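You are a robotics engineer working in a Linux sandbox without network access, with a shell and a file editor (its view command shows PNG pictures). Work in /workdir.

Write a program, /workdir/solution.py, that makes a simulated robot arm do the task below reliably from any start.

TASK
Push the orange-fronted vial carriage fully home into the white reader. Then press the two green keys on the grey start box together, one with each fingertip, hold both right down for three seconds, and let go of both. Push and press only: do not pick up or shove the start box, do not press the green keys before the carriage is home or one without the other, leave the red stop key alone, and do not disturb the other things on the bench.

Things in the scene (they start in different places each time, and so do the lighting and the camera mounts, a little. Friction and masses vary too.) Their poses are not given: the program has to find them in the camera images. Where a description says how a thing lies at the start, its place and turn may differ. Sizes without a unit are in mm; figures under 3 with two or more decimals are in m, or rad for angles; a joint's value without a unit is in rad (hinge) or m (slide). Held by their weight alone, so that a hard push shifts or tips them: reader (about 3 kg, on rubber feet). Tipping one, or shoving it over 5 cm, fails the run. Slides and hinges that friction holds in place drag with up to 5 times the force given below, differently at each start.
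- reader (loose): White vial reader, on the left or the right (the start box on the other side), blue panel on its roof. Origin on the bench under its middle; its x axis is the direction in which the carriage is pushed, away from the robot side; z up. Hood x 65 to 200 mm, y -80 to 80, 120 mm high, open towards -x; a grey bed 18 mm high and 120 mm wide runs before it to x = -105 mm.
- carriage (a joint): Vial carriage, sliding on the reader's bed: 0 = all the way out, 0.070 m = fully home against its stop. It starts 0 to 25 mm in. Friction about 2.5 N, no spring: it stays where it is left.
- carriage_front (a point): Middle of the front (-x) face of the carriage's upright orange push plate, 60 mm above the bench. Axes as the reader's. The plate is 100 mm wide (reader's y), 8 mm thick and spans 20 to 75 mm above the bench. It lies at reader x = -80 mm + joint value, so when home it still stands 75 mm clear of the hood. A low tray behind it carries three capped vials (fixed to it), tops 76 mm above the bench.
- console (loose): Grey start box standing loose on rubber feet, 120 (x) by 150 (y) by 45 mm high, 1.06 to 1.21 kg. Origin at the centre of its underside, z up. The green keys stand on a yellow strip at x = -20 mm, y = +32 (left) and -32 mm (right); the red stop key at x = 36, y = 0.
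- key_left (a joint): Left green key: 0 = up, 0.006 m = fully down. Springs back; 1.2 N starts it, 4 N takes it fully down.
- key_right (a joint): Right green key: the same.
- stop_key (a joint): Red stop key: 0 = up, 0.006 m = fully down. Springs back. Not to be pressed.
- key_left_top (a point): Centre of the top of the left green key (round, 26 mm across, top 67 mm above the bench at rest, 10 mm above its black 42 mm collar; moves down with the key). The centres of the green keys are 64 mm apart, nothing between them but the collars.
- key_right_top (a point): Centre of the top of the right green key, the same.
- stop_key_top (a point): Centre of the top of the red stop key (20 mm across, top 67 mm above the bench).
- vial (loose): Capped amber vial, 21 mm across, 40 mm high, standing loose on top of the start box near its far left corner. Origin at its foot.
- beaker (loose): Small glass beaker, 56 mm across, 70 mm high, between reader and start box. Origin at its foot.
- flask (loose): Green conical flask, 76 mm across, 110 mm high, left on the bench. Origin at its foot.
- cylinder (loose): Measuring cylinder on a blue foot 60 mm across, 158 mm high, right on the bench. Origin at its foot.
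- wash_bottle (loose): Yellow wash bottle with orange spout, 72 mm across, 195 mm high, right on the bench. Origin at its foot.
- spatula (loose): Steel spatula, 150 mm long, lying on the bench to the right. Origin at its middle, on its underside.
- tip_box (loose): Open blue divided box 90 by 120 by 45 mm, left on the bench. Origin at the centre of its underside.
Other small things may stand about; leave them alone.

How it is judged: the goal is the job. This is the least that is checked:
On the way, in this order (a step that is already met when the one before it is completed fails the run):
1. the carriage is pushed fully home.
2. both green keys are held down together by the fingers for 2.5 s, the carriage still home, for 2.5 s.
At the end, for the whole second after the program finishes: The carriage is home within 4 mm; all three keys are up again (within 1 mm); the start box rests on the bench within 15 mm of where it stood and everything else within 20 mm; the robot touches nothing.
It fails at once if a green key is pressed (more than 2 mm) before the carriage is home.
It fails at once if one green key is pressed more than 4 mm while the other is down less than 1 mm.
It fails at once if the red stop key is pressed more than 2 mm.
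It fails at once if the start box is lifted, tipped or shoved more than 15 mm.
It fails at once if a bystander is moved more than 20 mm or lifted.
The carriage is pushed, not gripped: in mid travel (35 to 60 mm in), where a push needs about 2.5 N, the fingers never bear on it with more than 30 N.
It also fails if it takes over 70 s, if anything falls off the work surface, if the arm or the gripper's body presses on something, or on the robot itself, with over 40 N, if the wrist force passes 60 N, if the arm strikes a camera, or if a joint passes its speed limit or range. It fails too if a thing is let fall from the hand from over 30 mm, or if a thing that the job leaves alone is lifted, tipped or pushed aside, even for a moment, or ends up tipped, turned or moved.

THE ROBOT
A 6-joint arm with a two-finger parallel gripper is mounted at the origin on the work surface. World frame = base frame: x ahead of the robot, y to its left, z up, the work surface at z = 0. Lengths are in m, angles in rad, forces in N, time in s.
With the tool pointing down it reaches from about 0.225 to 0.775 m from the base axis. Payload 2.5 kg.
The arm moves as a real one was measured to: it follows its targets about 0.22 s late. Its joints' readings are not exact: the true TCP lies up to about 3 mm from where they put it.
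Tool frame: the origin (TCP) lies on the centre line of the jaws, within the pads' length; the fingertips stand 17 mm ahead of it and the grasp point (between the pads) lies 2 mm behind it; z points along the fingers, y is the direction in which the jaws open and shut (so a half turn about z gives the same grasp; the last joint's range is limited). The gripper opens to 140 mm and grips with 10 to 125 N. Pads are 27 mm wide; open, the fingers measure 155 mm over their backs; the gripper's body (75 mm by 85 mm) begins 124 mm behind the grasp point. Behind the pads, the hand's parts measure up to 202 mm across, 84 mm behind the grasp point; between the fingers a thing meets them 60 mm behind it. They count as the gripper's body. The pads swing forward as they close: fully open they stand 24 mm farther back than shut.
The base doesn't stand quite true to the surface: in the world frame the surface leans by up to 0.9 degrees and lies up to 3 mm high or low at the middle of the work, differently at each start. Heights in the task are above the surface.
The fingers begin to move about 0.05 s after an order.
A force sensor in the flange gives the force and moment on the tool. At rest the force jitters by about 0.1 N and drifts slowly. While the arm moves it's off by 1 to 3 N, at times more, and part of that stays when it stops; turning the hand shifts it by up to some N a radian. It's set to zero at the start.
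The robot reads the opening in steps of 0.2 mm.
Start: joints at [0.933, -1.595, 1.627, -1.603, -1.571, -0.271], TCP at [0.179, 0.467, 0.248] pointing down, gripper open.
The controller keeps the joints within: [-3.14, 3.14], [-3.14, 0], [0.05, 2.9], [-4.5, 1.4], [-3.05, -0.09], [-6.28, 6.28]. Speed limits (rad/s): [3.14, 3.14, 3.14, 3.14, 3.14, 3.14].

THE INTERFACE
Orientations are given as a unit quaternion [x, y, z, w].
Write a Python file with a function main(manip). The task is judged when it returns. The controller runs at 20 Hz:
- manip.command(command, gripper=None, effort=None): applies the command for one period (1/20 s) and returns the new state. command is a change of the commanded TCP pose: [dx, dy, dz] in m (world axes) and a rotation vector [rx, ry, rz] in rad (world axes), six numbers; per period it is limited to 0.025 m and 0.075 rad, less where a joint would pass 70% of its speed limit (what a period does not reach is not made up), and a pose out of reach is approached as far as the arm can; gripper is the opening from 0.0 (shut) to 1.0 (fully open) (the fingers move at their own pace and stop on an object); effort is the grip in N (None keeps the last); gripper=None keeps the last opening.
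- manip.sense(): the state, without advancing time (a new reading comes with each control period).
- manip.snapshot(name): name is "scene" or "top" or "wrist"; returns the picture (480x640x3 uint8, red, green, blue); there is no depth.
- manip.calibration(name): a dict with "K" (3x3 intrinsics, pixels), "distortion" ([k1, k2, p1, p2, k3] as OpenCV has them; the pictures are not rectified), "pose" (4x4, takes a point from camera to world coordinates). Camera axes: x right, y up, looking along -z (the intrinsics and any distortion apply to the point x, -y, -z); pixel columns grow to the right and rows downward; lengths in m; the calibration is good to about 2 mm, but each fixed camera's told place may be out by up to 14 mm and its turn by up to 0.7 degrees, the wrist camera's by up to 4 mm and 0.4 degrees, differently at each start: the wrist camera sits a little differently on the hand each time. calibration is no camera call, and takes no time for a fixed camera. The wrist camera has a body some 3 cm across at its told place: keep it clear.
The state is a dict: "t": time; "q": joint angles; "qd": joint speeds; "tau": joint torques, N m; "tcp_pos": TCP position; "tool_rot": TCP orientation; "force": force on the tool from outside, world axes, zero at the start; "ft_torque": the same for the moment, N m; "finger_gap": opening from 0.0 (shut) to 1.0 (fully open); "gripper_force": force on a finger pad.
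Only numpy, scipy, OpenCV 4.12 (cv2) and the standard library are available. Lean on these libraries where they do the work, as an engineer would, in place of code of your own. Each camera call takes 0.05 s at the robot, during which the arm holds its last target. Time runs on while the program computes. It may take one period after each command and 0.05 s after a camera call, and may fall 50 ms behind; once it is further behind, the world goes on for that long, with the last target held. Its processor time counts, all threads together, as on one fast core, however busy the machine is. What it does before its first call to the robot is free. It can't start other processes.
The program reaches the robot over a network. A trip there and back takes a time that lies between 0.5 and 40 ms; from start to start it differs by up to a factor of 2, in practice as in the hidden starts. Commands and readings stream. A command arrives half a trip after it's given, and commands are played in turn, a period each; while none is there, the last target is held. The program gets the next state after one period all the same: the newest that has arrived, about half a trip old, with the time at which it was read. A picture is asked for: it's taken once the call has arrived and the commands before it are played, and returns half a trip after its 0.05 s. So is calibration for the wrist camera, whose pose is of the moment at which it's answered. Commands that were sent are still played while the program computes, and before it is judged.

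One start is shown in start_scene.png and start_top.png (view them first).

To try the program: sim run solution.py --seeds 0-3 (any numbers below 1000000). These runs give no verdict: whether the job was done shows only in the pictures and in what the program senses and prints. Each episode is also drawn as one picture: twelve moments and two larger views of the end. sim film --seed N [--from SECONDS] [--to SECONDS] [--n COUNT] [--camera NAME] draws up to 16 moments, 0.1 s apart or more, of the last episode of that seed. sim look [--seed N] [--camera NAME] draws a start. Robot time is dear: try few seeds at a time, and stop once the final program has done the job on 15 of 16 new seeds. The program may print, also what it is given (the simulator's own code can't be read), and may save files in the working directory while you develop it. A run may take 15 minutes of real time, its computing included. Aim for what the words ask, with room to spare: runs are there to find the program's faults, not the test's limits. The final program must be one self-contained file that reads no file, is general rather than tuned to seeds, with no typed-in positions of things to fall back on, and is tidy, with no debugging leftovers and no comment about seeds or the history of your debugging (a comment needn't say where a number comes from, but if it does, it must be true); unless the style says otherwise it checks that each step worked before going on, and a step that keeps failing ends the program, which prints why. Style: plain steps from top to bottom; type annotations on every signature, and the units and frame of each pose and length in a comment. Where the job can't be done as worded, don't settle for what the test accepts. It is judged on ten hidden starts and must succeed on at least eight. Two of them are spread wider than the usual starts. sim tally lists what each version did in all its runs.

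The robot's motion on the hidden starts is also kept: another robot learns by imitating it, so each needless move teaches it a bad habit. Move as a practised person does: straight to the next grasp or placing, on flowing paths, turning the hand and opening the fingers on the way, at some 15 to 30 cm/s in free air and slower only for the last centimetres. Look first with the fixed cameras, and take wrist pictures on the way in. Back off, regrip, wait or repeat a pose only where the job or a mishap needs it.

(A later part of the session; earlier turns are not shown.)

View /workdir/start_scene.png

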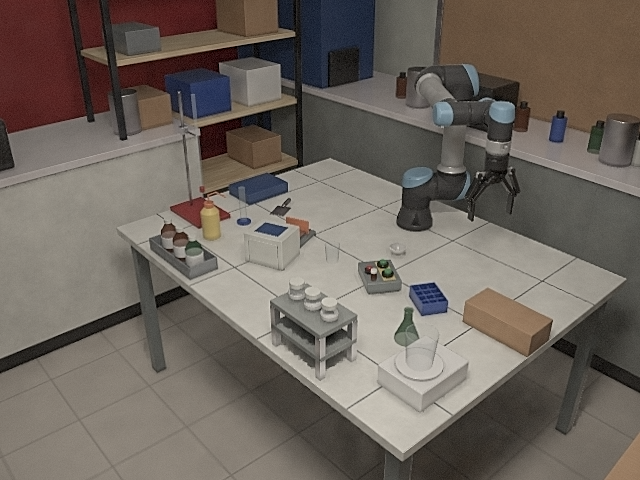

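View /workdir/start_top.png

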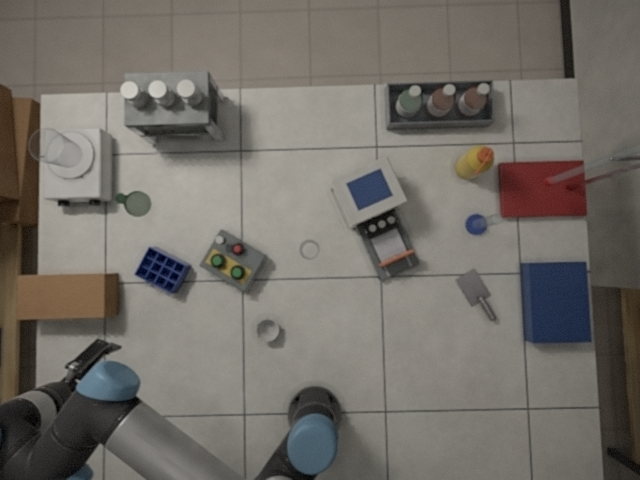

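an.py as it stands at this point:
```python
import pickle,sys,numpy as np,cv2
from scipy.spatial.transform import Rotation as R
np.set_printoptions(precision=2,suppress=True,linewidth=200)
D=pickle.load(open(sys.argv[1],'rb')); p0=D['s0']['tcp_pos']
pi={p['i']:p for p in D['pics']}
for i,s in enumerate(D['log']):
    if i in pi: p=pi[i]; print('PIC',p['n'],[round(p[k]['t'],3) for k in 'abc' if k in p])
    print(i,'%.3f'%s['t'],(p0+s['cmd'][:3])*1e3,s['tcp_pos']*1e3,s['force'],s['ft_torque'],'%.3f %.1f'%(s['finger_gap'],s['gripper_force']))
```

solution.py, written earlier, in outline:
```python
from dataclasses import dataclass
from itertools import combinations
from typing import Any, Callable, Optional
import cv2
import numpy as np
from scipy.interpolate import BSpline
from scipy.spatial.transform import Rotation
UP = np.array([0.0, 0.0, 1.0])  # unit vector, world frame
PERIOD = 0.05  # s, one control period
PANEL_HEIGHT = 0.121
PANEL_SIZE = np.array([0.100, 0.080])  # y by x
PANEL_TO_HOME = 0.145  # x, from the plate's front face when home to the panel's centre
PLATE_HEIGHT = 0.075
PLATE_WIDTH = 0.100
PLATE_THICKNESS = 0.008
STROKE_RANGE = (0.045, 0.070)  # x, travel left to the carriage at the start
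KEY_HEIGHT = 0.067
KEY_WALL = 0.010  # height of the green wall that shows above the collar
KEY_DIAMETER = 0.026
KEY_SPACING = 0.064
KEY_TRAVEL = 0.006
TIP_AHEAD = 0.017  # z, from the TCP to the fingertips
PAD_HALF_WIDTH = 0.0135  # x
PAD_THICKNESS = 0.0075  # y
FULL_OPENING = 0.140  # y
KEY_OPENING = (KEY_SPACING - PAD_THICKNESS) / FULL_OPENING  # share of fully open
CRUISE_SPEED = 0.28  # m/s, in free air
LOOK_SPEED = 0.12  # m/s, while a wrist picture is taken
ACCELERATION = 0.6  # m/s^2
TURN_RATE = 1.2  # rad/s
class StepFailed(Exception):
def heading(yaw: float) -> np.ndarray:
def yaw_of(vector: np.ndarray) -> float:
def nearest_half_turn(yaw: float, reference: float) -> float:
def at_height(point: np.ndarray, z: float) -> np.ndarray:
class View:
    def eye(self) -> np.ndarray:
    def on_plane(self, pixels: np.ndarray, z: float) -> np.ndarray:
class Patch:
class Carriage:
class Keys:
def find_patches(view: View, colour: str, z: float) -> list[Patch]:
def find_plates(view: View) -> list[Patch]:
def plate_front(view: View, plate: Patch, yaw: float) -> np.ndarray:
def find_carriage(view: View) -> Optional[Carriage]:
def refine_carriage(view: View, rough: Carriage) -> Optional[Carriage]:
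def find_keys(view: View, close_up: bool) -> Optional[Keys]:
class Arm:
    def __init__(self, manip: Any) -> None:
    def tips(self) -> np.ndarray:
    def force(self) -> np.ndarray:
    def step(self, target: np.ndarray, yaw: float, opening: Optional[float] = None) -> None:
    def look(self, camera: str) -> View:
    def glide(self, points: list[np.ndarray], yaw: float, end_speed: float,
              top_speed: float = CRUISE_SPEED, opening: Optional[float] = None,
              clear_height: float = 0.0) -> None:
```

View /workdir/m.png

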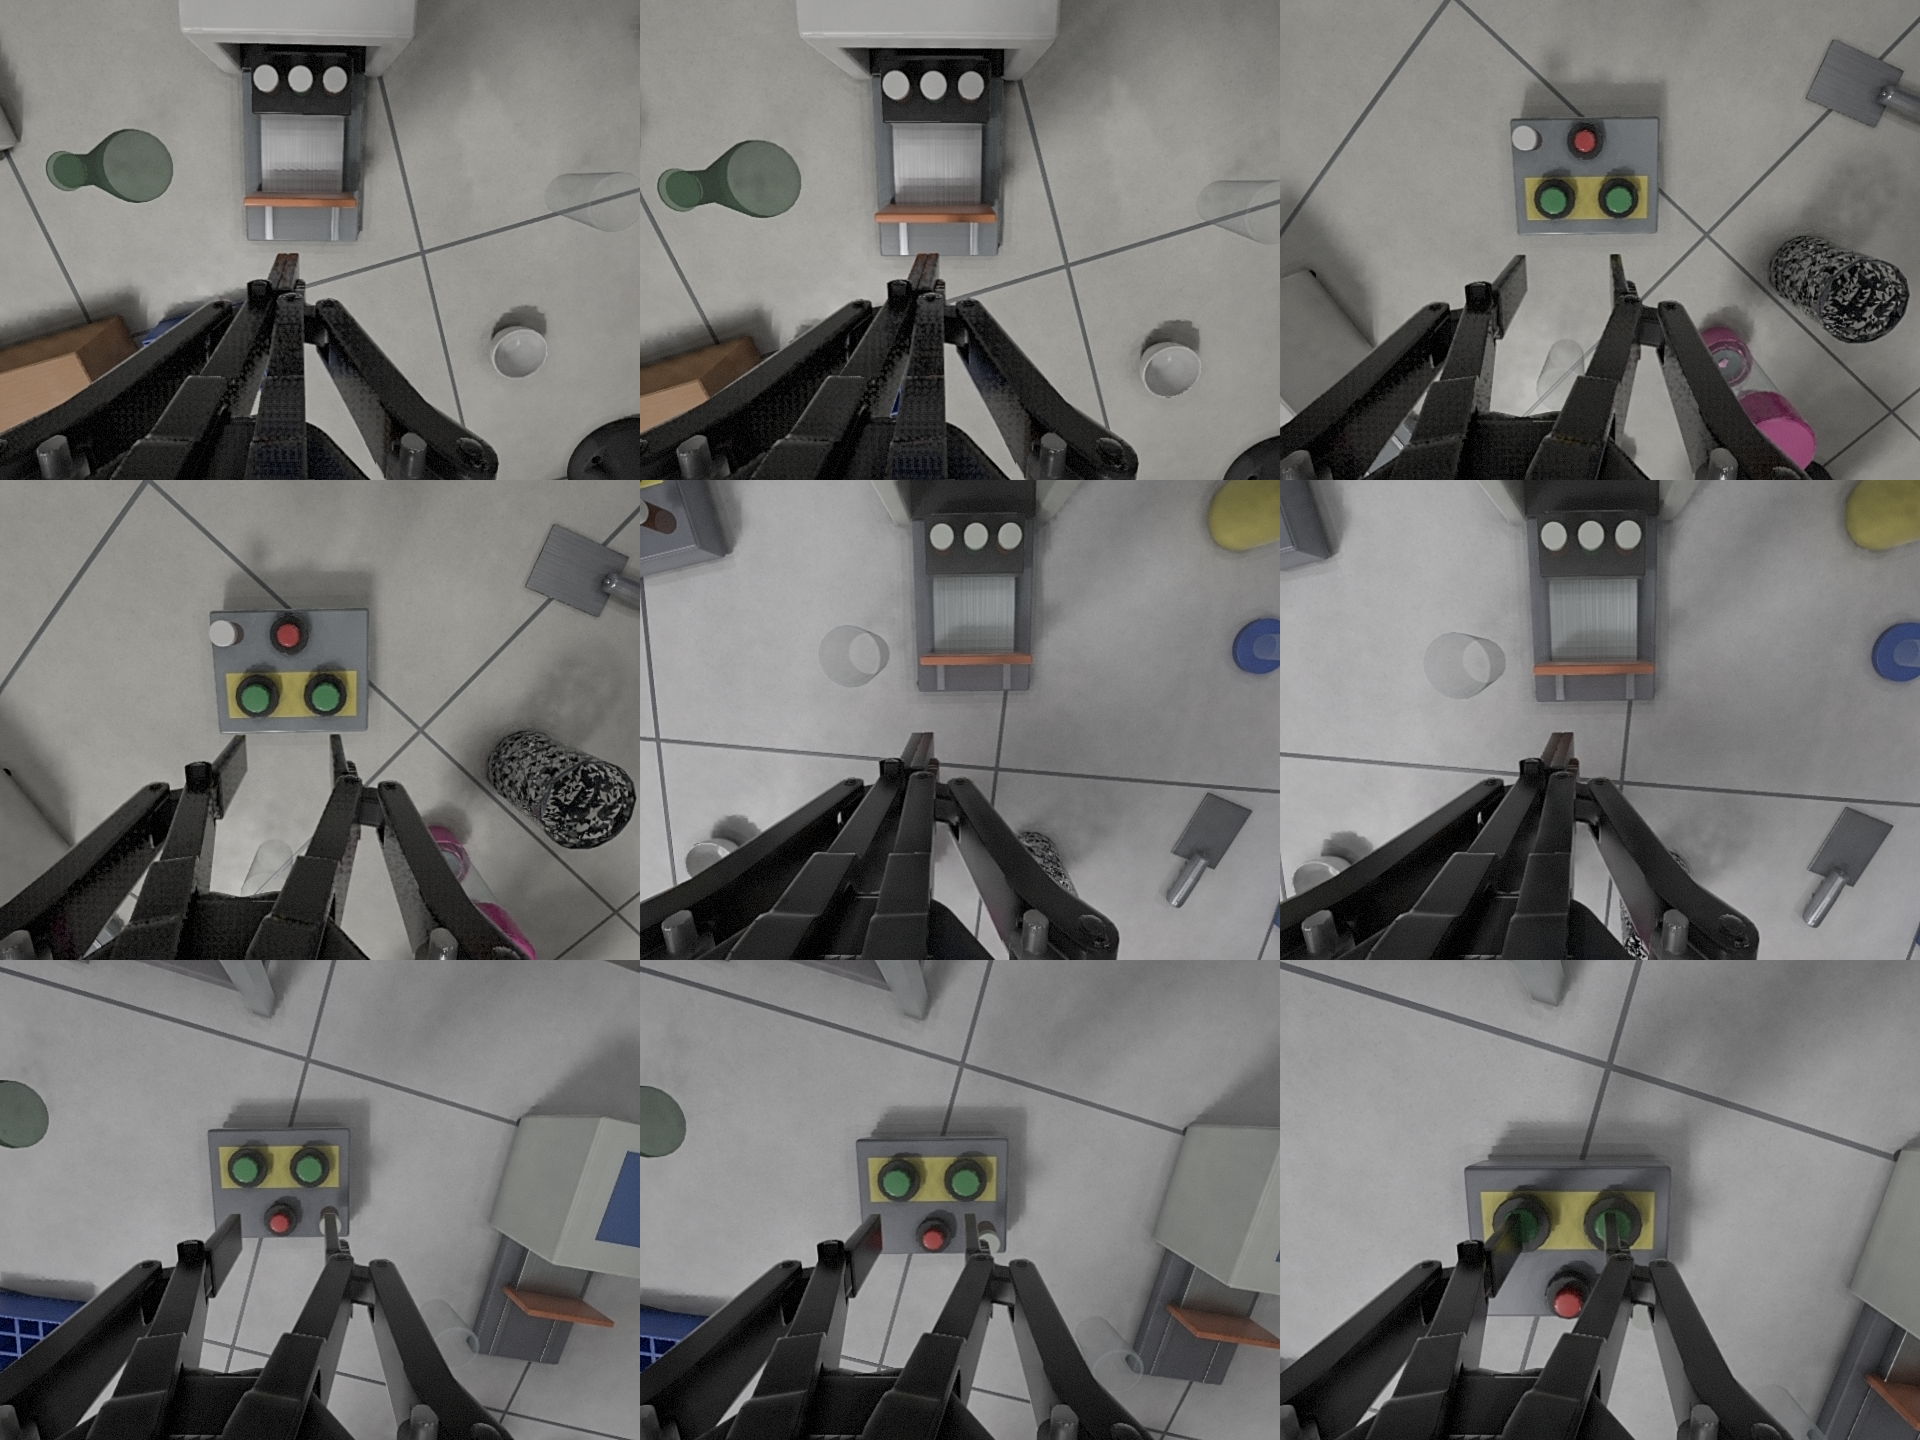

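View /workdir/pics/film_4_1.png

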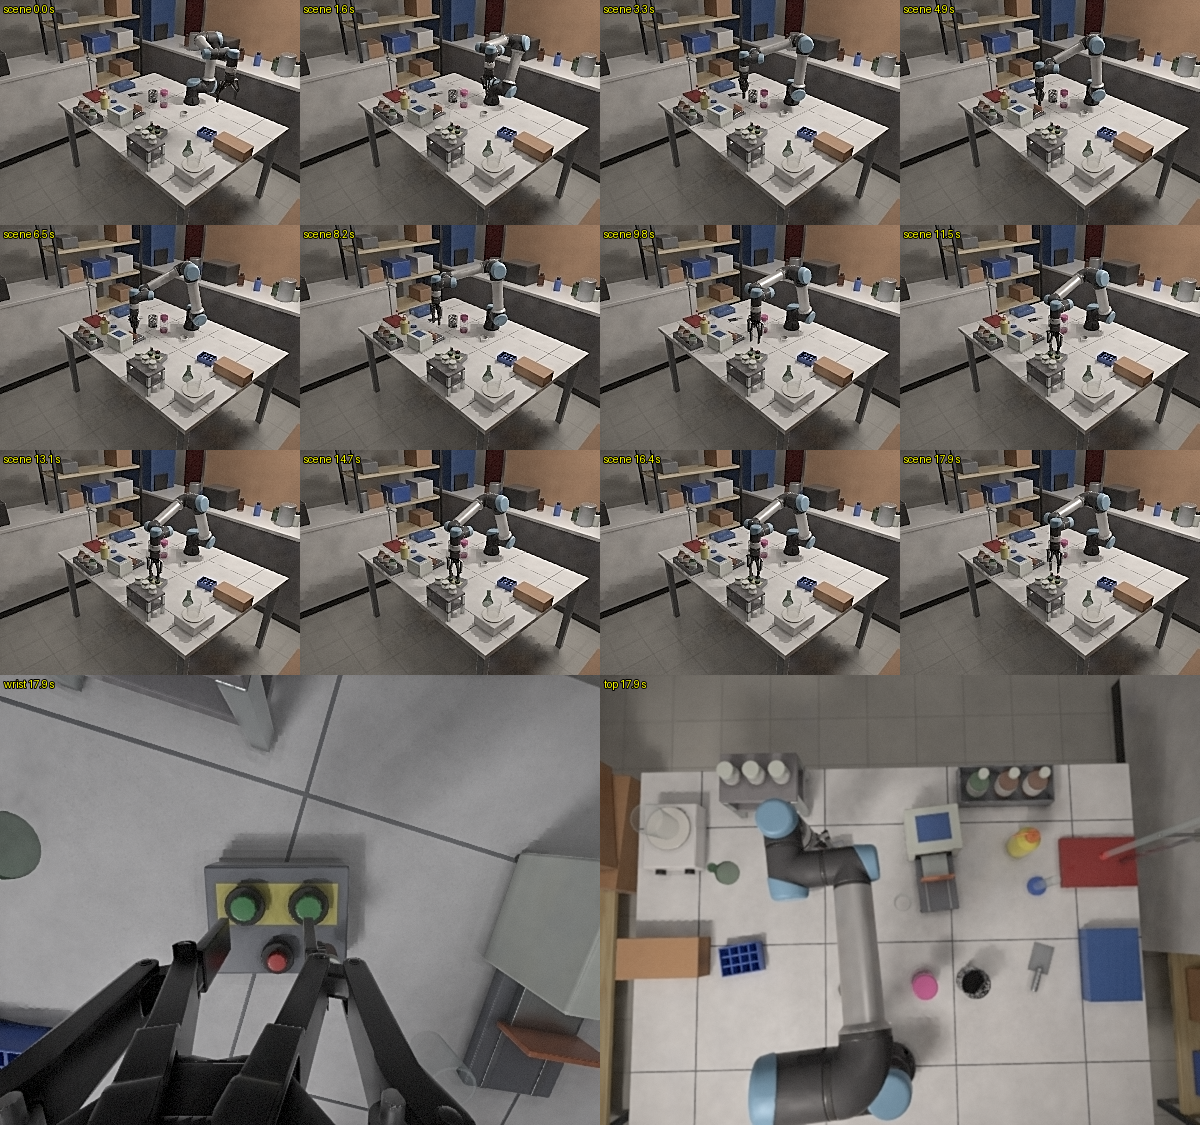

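```bash
cd /workdir; python3 an.py d/r002*| cut -c1-150 | awk '(NR>58&&NR<125)||NR>205'; cat > tim.py <<'E'
import pickle,glob,numpy as np
from solution import *
np.set_printoptions(precision=1,suppress=True)
for f in sorted(glob.glob('d/r*'))[:2]:
    D=pickle.load(open(f,'rb')); P=D['pics']
    for j in (1,3):
        p,q=P[j],P[j+1]
        S=D['log'][p['i']-3:p['i']]+[p['b'],p['c']]+D['log'][p['i']:p['i']+2]
        T=[s['t'] for s in S]; X=np.array([s['tcp_pos'] for s in S])
        off=q['cal']['pose'][:3,3]-q['b']['tcp_pos']
        def est(im,pose):
            v=View(im,q['cal']['K'],q['cal']['distortion'],pose)
            if j==3: return find_keys(v,True).middle*1e3
            pl=find_plates(v)[0]; yaw=yaw_of(pose[:3,1]); return np.r_[plate_front(v,pl,yaw)[:2],pl.size[0]]*1e3
        print(f,j,'static',est(q['im'],q['cal']['pose']),p['a']['t'],p['b']['t'],p['c']['t'])
        for dt in (0,.02,.03,.04,.05,.06,.07,.08):
            pose=q['cal']['pose'].copy(); pose[:3,3]=off+[np.interp(p['b']['t']-dt,T,x) for x in X.T]
            print('  ',dt,est(p['im'],pose))
E
python3 tim.py
```

```text
55 3.067 [457.54 321.9  144.51] [458.47 321.8  147.  ] [  7.64 -10.25   0.06] [-0.34 -0.28 -0.11] 0.000 0.0
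56 3.117 [456.38 322.02 141.4 ] [458.44 321.83 146.9 ] [  7.94 -10.4   -0.01] [-0.35 -0.27 -0.12] 0.000 0.0
57 3.167 [454.81 322.19 137.02] [458.29 321.88 146.48] [  7.57 -10.31  -0.12] [-0.36 -0.28 -0.11] 0.000 0.0
58 3.217 [452.86 322.39 131.36] [457.97 321.91 145.5 ] [  7.79 -10.59   0.92] [-0.36 -0.28 -0.11] 0.000 0.0
59 3.267 [450.63 322.63 124.4 ] [457.34 321.97 143.73] [  7.92 -10.19   1.27] [-0.34 -0.29 -0.11] 0.000 0.0
60 3.317 [448.22 322.88 116.1 ] [456.44 322.1  141.06] [  7.82 -10.82   0.71] [-0.34 -0.28 -0.11] 0.000 0.0
61 3.367 [445.87 323.13 106.41] [455.21 322.25 137.3 ] [  7.36 -11.26   0.82] [-0.37 -0.27 -0.12] 0.000 0.0
62 3.417 [444.06 323.32  96.25] [453.68 322.46 132.39] [  7.08 -10.36   0.88] [-0.36 -0.27 -0.12] 0.000 0.0
63 3.467 [443.24 323.41  87.28] [451.92 322.69 126.27] [ 7.04 -9.63  1.02] [-0.33 -0.25 -0.11] 0.000 0.0
64 3.517 [443.4  323.35  79.61] [450.07 322.94 119.  ] [ 7.61 -9.81 -0.04] [-0.34 -0.24 -0.11] 0.000 0.0
65 3.567 [444.54 323.    73.38] [448.33 323.14 110.98] [  7.21 -11.08   0.31] [-0.35 -0.23 -0.11] 0.000 0.0
66 3.617 [446.52 322.4   68.74] [446.91 323.28 102.7 ] [  6.86 -10.7   -0.9 ] [-0.36 -0.21 -0.12] 0.000 0.0
67 3.667 [449.21 321.59  65.45] [446.04 323.3   94.78] [  6.71 -10.03  -0.26] [-0.32 -0.19 -0.11] 0.000 0.0
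68 3.717 [452.65 320.54  63.27] [445.85 323.12  87.52] [  6.9  -10.35  -0.86] [-0.35 -0.21 -0.11] 0.000 0.0
69 3.767 [456.57 319.35  62.19] [446.31 322.84  81.16] [  7.1  -10.6   -0.11] [-0.35 -0.2  -0.12] 0.000 0.0
70 3.817 [459.45 318.48  62.  ] [447.54 322.36  75.88] [  7.97 -10.26  -0.38] [-0.34 -0.2  -0.11] 0.000 0.0
71 3.867 [462.74 317.48  62.  ] [449.51 321.71  71.74] [  7.1  -10.04  -0.77] [-0.33 -0.21 -0.12] 0.000 0.0
72 3.917 [466.33 316.39  62.  ] [451.87 320.9   68.57] [ 7.13 -9.71 -1.08] [-0.33 -0.22 -0.1 ] 0.000 0.0
73 3.967 [469.92 315.3   62.  ] [454.54 320.04  66.35] [  6.76 -10.06  -0.76] [-0.33 -0.22 -0.11] 0.000 0.0
74 4.017 [473.52 314.21  62.  ] [457.49 319.14  64.86] [ 6.58 -9.14 -0.11] [-0.31 -0.22 -0.11] 0.000 0.0
75 4.067 [477.11 313.12  62.  ] [460.63 318.18  63.86] [ 6.95 -9.9   0.47] [-0.34 -0.23 -0.1 ] 0.000 0.0
76 4.117 [480.7  312.03  62.  ] [463.94 317.18  63.22] [  7.58 -10.77  -0.21] [-0.36 -0.24 -0.11] 0.000 0.0
77 4.167 [484.3  310.94  62.  ] [467.33 316.16  62.79] [  6.79 -10.32  -0.39] [-0.33 -0.22 -0.11] 0.000 0.0
78 4.217 [487.89 309.85  62.  ] [470.32 315.27  62.49] [-0.83 -9.85  7.55] [-0.26  2.47 -0.16] 0.000 4.0
79 4.267 [491.48 308.76  62.  ] [473.68 314.27  62.38] [ -0.9  -10.59   6.9 ] [-0.39  2.42 -0.17] 0.000 4.0
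80 4.317 [495.08 307.67  62.  ] [477.18 313.2   62.29] [-1.39 -9.95  6.49] [-0.43  2.45 -0.17] 0.000 4.0
81 4.367 [498.61 306.6   62.  ] [480.72 312.11  62.22] [ -1.93 -10.43   6.17] [-0.49  2.46 -0.17] 0.000 4.0
82 4.417 [501.18 305.82  62.  ] [484.29 311.01  62.18] [ -1.73 -10.03   6.53] [-0.52  2.47 -0.17] 0.000 4.0
83 4.467 [502.49 305.42  62.  ] [487.84 309.91  62.14] [ -1.09 -10.42   6.39] [-0.57  2.45 -0.18] 0.000 3.9
84 4.517 [503.06 305.25  62.  ] [491.25 308.86  62.13] [ -1.18 -10.94   6.41] [-0.6   2.42 -0.18] 0.000 3.9
85 4.567 [503.64 305.07  62.  ] [494.28 307.93  62.12] [ -0.47 -10.65   6.21] [-0.56  2.35 -0.17] 0.000 3.9
86 4.617 [504.21 304.9   62.  ] [496.74 307.16  62.08] [ -1.31 -10.9    6.37] [-0.56  2.35 -0.16] 0.000 3.8
87 4.667 [504.78 304.73  62.  ] [498.66 306.56  62.06] [ -1.1  -11.1    6.06] [-0.58  2.36 -0.17] 0.000 3.8
88 4.717 [505.36 304.55  62.  ] [500.16 306.1   62.05] [ -0.91 -10.76   6.94] [-0.6   2.34 -0.17] 0.000 3.8
89 4.767 [505.93 304.38  62.  ] [501.34 305.72  62.05] [ -1.22 -11.24   6.39] [-0.63  2.36 -0.18] 0.000 3.8
90 4.817 [506.51 304.2   62.  ] [502.33 305.41  62.06] [ -1.   -10.94   6.29] [-0.65  2.37 -0.18] 0.000 3.8
91 4.867 [507.08 304.03  62.  ] [503.16 305.15  62.05] [ -1.16 -11.29   6.54] [-0.66  2.38 -0.18] 0.000 3.8
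92 4.917 [507.66 303.86  62.  ] [503.9  304.91  62.05] [ -0.78 -10.76   6.54] [-0.67  2.37 -0.19] 0.000 3.8
93 4.967 [508.23 303.68  62.  ] [504.58 304.7   62.05] [ -1.17 -10.94   6.41] [-0.69  2.4  -0.18] 0.000 3.8
94 5.017 [508.8  303.51  62.  ] [505.24 304.5   62.05] [ -1.35 -11.15   6.26] [-0.69  2.4  -0.17] 0.000 3.8
95 5.067 [509.38 303.33  62.  ] [505.87 304.32  62.06] [ -1.08 -11.33   6.26] [-0.69  2.38 -0.18] 0.000 3.8
96 5.117 [509.95 303.16  62.  ] [506.47 304.13  62.06] [ -1.48 -11.18   6.52] [-0.7   2.4  -0.18] 0.000 3.8
97 5.167 [510.53 302.98  62.  ] [507.05 303.95  62.06] [ -1.67 -11.97   6.53] [-0.72  2.4  -0.18] 0.000 3.8
98 5.217 [511.1  302.81  62.  ] [507.64 303.76  62.06] [ -1.29 -11.66   7.07] [-0.73  2.4  -0.18] 0.000 3.8
99 5.267 [511.67 302.64  62.  ] [508.21 303.58  62.05] [ -1.05 -11.73   6.85] [-0.75  2.4  -0.18] 0.000 3.8
100 5.317 [512.25 302.46  62.  ] [508.8  303.4   62.06] [ -1.16 -11.37   6.19] [-0.76  2.4  -0.18] 0.000 3.8
101 5.367 [512.82 302.29  62.  ] [509.37 303.22  62.05] [ -1.08 -11.18   6.72] [-0.75  2.42 -0.17] 0.000 3.8
102 5.417 [513.4  302.11  62.  ] [509.94 303.04  62.04] [ -1.32 -11.12   6.23] [-0.76  2.41 -0.18] 0.000 3.8
103 5.467 [513.97 301.94  62.  ] [510.52 302.87  62.04] [ -1.34 -11.31   6.61] [-0.77  2.41 -0.18] 0.000 3.8
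104 5.517 [514.55 301.76  62.  ] [511.09 302.68  62.04] [ -1.39 -11.83   6.6 ] [-0.79  2.4  -0.2 ] 0.000 3.8
105 5.567 [515.12 301.59  62.  ] [511.66 302.5   62.04] [ -1.32 -11.75   6.48] [-0.79  2.42 -0.19] 0.000 3.8
106 5.617 [515.69 301.42  62.  ] [512.24 302.33  62.04] [ -1.58 -11.32   6.7 ] [-0.81  2.42 -0.18] 0.000 3.8
107 5.667 [516.27 301.24  62.  ] [512.81 302.15  62.04] [ -0.81 -11.47   6.25] [-0.79  2.38 -0.18] 0.000 3.7
108 5.717 [516.84 301.07  62.  ] [513.38 301.97  62.03] [ -0.92 -11.75   6.11] [-0.84  2.42 -0.19] 0.000 3.8
109 5.767 [517.42 300.89  62.  ] [513.95 301.78  62.03] [ -1.07 -11.61   6.26] [-0.85  2.43 -0.18] 0.000 3.8
110 5.817 [517.99 300.72  62.  ] [514.53 301.61  62.04] [ -1.11 -11.32   6.36] [-0.85  2.44 -0.19] 0.000 3.8
111 5.867 [518.56 300.55  62.  ] [515.02 301.46  62.02] [ -5.82 -10.98  10.1 ] [-0.72  3.92 -0.21] 0.000 6.1
112 5.917 [519.14 300.37  62.  ] [515.14 301.43  62.  ] [-10.58 -11.02  13.53] [-0.73  5.41 -0.23] 0.000 8.5
113 5.967 [519.71 300.2   62.  ] [515.49 301.41  62.03] [-8.81 -9.97 11.61] [-0.31  4.81 -0.21] 0.000 7.8
114 6.017 [520.29 300.02  62.  ] [516.11 301.37  62.03] [-8.58 -8.28 10.6 ] [ 0.01  4.67 -0.19] 0.000 7.7
115 6.067 [520.86 299.85  62.  ] [516.66 301.31  62.03] [-8.57 -7.63 10.8 ] [ 0.22  4.71 -0.18] 0.000 7.8
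116 6.117 [521.44 299.67  62.  ] [517.22 301.22  62.04] [-8.54 -7.11  9.98] [ 0.39  4.67 -0.17] 0.000 7.8
117 6.167 [522.01 299.5   62.  ] [517.79 301.11  62.04] [-8.52 -6.8  10.28] [ 0.53  4.61 -0.17] 0.000 7.8
118 6.217 [522.58 299.33  62.  ] [518.37 300.99  62.04] [-8.03 -7.13 10.01] [ 0.62  4.57 -0.17] 0.000 7.8
119 6.267 [523.16 299.15  62.  ] [518.94 300.85  62.03] [-8.14 -6.86  9.54] [ 0.7   4.54 -0.17] 0.000 7.8
120 6.317 [523.73 298.98  62.  ] [519.52 300.71  62.04] [-8.03 -6.3   9.8 ] [ 0.77  4.51 -0.16] 0.000 7.8
200 10.508 [ 509.75 -134.13  144.33] [ 503.24 -129.18  163.82] [  5.29 -14.47   0.94] [-0.47 -0.16 -0.15] 0.403 0.0
201 10.558 [ 512.05 -135.87  135.88] [ 504.27 -129.94  161.09] [  5.39 -14.44   1.04] [-0.47 -0.16 -0.15] 0.403 0.0
202 10.608 [ 514.15 -137.46  126.52] [ 505.58 -130.93  157.32] [  5.65 -15.1    0.76] [-0.48 -0.17 -0.15] 0.403 0.0
203 10.658 [ 515.6  -138.55  118.2 ] [ 507.27 -132.18  152.45] [  6.33 -15.5    1.17] [-0.5  -0.18 -0.15] 0.403 0.0
204 10.708 [ 516.49 -139.22  111.15] [ 509.12 -133.56  146.38] [  5.48 -15.24   1.48] [-0.51 -0.18 -0.15] 0.403 0.0
205 10.758 [ 516.98 -139.59  105.41] [ 510.94 -134.94  139.42] [  4.77 -15.4    1.21] [-0.51 -0.19 -0.15] 0.403 0.0
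206 10.808 [ 517.2  -139.75  101.03] [ 512.57 -136.18  132.1 ] [  5.33 -15.52   0.41] [-0.52 -0.22 -0.15] 0.403 0.0
207 10.858 [ 517.27 -139.81   98.01] [ 513.93 -137.23  124.93] [  5.37 -15.05  -0.21] [-0.51 -0.22 -0.15] 0.403 0.0
208 10.908 [ 517.28 -139.82   96.37] [ 514.96 -138.03  118.28] [  6.77 -15.11  -0.6 ] [-0.51 -0.23 -0.15] 0.403 0.0
209 10.958 [ 517.28 -139.82   95.77] [ 515.71 -138.61  112.45] [  6.58 -14.66  -0.89] [-0.51 -0.22 -0.15] 0.403 0.0
210 11.008 [ 517.28 -139.82   95.17] [ 516.21 -139.01  107.62] [  5.86 -14.91  -0.73] [-0.52 -0.21 -0.15] 0.403 0.0
211 11.058 [ 517.28 -139.82   94.57] [ 516.54 -139.27  103.88] [  6.01 -14.85  -0.14] [-0.51 -0.21 -0.15] 0.403 0.0
212 11.108 [ 517.28 -139.82   93.97] [ 516.78 -139.46  101.12] [  5.29 -15.25  -0.76] [-0.52 -0.19 -0.15] 0.403 0.0
213 11.158 [ 517.28 -139.82   93.37] [ 517.   -139.61   99.07] [  5.08 -14.44  -0.57] [-0.51 -0.2  -0.15] 0.403 0.0
214 11.208 [ 517.28 -139.82   92.77] [ 517.07 -139.67   97.46] [  5.42 -14.33  -0.57] [-0.5  -0.2  -0.14] 0.403 0.0
215 11.258 [ 517.28 -139.82   92.17] [ 517.14 -139.72   96.21] [  5.09 -15.15  -0.05] [-0.51 -0.18 -0.15] 0.403 0.0
216 11.308 [ 517.28 -139.82   91.57] [ 517.19 -139.75   95.19] [  5.2  -14.82  -0.24] [-0.5  -0.19 -0.15] 0.403 0.0
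217 11.358 [ 517.28 -139.82   90.97] [ 517.22 -139.77   94.33] [  5.04 -14.63  -0.21] [-0.5  -0.18 -0.14] 0.403 0.0
218 11.408 [ 517.28 -139.82   90.37] [ 517.24 -139.79   93.56] [  5.64 -14.93  -0.26] [-0.5  -0.19 -0.15] 0.403 0.0
219 11.458 [ 517.28 -139.82   89.77] [ 517.25 -139.8    92.85] [  6.   -14.83  -0.14] [-0.5  -0.19 -0.15] 0.403 0.0
220 11.508 [ 517.28 -139.82   89.17] [ 517.26 -139.8    92.17] [  5.64 -14.56  -0.44] [-0.5  -0.19 -0.15] 0.403 0.0
221 11.558 [ 517.28 -139.82   88.57] [ 517.27 -139.81   91.53] [  5.51 -14.58   0.25] [-0.5  -0.19 -0.15] 0.403 0.0
222 11.608 [ 517.28 -139.82   87.97] [ 517.27 -139.81   90.9 ] [  5.4  -14.55   0.21] [-0.49 -0.2  -0.15] 0.403 0.0
223 11.658 [ 517.28 -139.82   87.37] [ 517.27 -139.81   90.28] [  5.68 -14.69   0.51] [-0.5  -0.2  -0.14] 0.403 0.0
224 11.708 [ 517.28 -139.82   86.77] [ 517.28 -139.82   89.68] [  5.87 -14.64   0.36] [-0.5  -0.21 -0.16] 0.403 0.0
225 11.758 [ 517.28 -139.82   86.17] [ 517.28 -139.82   89.07] [  5.77 -14.84   0.39] [-0.51 -0.19 -0.16] 0.403 0.0
226 11.808 [ 517.28 -139.82   85.57] [ 517.28 -139.82   88.47] [  5.91 -14.68   0.04] [-0.5  -0.21 -0.15] 0.403 0.0
227 11.858 [ 517.28 -139.82   84.97] [ 517.28 -139.81   87.86] [  5.87 -14.58   0.21] [-0.5  -0.21 -0.15] 0.403 0.0
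228 11.908 [ 517.28 -139.82   84.37] [ 517.28 -139.82   87.26] [  6.25 -14.76   0.28] [-0.5  -0.21 -0.15] 0.403 0.0
229 11.958 [ 517.28 -139.82   83.77] [ 517.28 -139.81   86.65] [  6.56 -14.63  -0.13] [-0.5  -0.21 -0.16] 0.403 0.0
230 12.008 [ 517.28 -139.82   83.17] [ 517.28 -139.81   86.06] [  6.06 -15.13  -0.45] [-0.51 -0.19 -0.15] 0.403 0.0
231 12.058 [ 517.28 -139.82   82.57] [ 517.28 -139.82   85.46] [  6.1  -14.53  -0.26] [-0.5  -0.2  -0.15] 0.403 0.0
232 12.108 [ 517.28 -139.82   81.97] [ 517.29 -139.82   84.86] [  5.91 -14.69   1.23] [-0.44 -0.17 -0.14] 0.404 0.5
233 12.158 [ 517.28 -139.82   81.37] [ 517.3  -139.82   84.31] [  5.07 -13.94   2.41] [-0.32  0.09 -0.13] 0.404 1.2
234 12.208 [ 517.28 -139.82   80.77] [ 517.31 -139.82   83.77] [  4.55 -14.14   3.15] [-0.27  0.17 -0.13] 0.404 1.5
235 12.258 [ 517.28 -139.82   80.17] [ 517.32 -139.82   83.21] [  4.38 -13.45   3.59] [-0.22  0.25 -0.14] 0.404 1.7
236 12.308 [ 517.28 -139.82   79.57] [ 517.32 -139.82   82.63] [  3.94 -13.47   4.25] [-0.18  0.32 -0.13] 0.404 2.0
237 12.358 [ 517.28 -139.82   78.97] [ 517.32 -139.81   82.06] [  3.94 -13.29   4.66] [-0.13  0.4  -0.13] 0.404 2.3
238 12.408 [ 517.28 -139.82   78.37] [ 517.33 -139.81   81.49] [  3.11 -13.21   5.09] [-0.09  0.49 -0.13] 0.404 2.5
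239 12.458 [ 517.28 -139.82   77.77] [ 517.33 -139.81   80.91] [  3.14 -13.1    5.67] [-0.05  0.55 -0.14] 0.404 2.8
240 12.508 [ 517.28 -139.82   77.17] [ 517.34 -139.81   80.35] [  3.7  -12.74   6.23] [-0.    0.6  -0.14] 0.404 3.1
241 12.558 [ 517.28 -139.82   76.57] [ 517.34 -139.8    79.77] [  3.26 -12.76   6.83] [ 0.05  0.69 -0.13] 0.404 3.3
242 12.608 [ 517.28 -139.82   75.97] [ 517.35 -139.81   79.2 ] [  3.16 -12.72   7.45] [ 0.09  0.75 -0.14] 0.404 3.6
243 12.658 [ 517.28 -139.82   75.37] [ 517.37 -139.8    78.64] [  1.46 -11.81  14.04] [ 0.56  1.3  -0.12] 0.404 6.9
244 12.708 [ 517.28 -139.82   74.77] [ 517.45 -139.81   78.38] [ -2.73 -10.38  22.37] [ 1.26  2.5  -0.06] 0.404 11.1
245 12.758 [ 517.28 -139.82   74.77] [ 517.51 -139.82   78.2 ] [-7.19 -8.19 32.25] [ 1.97  3.97 -0.1 ] 0.404 15.9
246 12.808 [ 517.28 -139.82   74.77] [ 517.56 -139.83   78.04] [-10.39  -5.79  40.47] [ 2.59  5.21 -0.11] 0.404 20.2
247 12.858 [ 517.28 -139.82   74.77] [ 517.6  -139.84   77.92] [-13.48  -5.05  46.52] [ 3.03  6.15 -0.13] 0.404 23.3
248 12.908 [ 517.28 -139.82   74.77] [ 517.62 -139.85   77.85] [-15.35  -4.3   50.72] [ 3.33  6.79 -0.14] 0.404 25.3
249 12.958 [ 517.28 -139.82   74.77] [ 517.65 -139.85   77.8 ] [-16.38  -3.66  53.63] [ 3.52  7.22 -0.16] 0.404 26.6
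250 13.008 [ 517.28 -139.82   74.77] [ 517.65 -139.86   77.77] [-17.12  -3.42  55.32] [ 3.66  7.51 -0.16] 0.404 27.5
d/r002_3702.pkl 1 static [477.1 313.1 101.4] 2.1667 2.2417 2.2667
   0 [480.4 310.7  98.9]
   0.02 [478.9 311.6  99.7]
   0.03 [478.2 312.  100.1]
   0.04 [477.4 312.4 100.5]
   0.05 [476.7 312.9 100.9]
   0.06 [475.9 313.3 101.2]
   0.07 [475.2 313.8 101.6]
   0.08 [474.4 314.3 102. ]
d/r002_3702.pkl 3 static [ 517.3 -139.8   71.4] 9.4167 9.4917 9.5083
   0 [ 516.8 -145.2   65.8]
   0.02 [ 516.9 -142.7   67.9]
   0.03 [ 517.  -141.5   68.9]
   0.04 [ 517.  -140.2   70. ]
   0.05 [ 517. -139.   71.]
   0.06 [ 517.1 -137.8   72.1]
   0.07 [ 517.1 -136.5   73.1]
   0.08 [ 517.2 -135.1   74.1]
d/r003_3703.pkl 1 static [ 505.2 -157.1   98.7] 2.9167 3.0 3.025
   0 [ 508.3 -163.2   96.9]
   0.02 [ 507.1 -160.9   97.7]
   0.03 [ 506.5 -159.7   98.1]
   0.04 [ 505.8 -158.6   98.4]
   0.05 [ 505.2 -157.4   98.8]
   0.06 [ 504.6 -156.3   99.2]
   0.07 [ 504.  -155.1   99.6]
   0.08 [ 503.4 -154.   100. ]
d/r003_3703.pkl 3 static [640.6 199.9  66.2] 9.4833 9.5667 9.5917
   0 [642.1 206.1  60.9]
   0.02 [641.5 203.9  63.1]
   0.03 [641.3 202.8  64.2]
   0.04 [641.  201.6  65.3]
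   0.05 [640.8 200.5  66.4]
   0.06 [640.5 199.4  67.6]
   0.07 [640.3 198.3  68.7]
   0.08 [640.  197.1  69.8]
```

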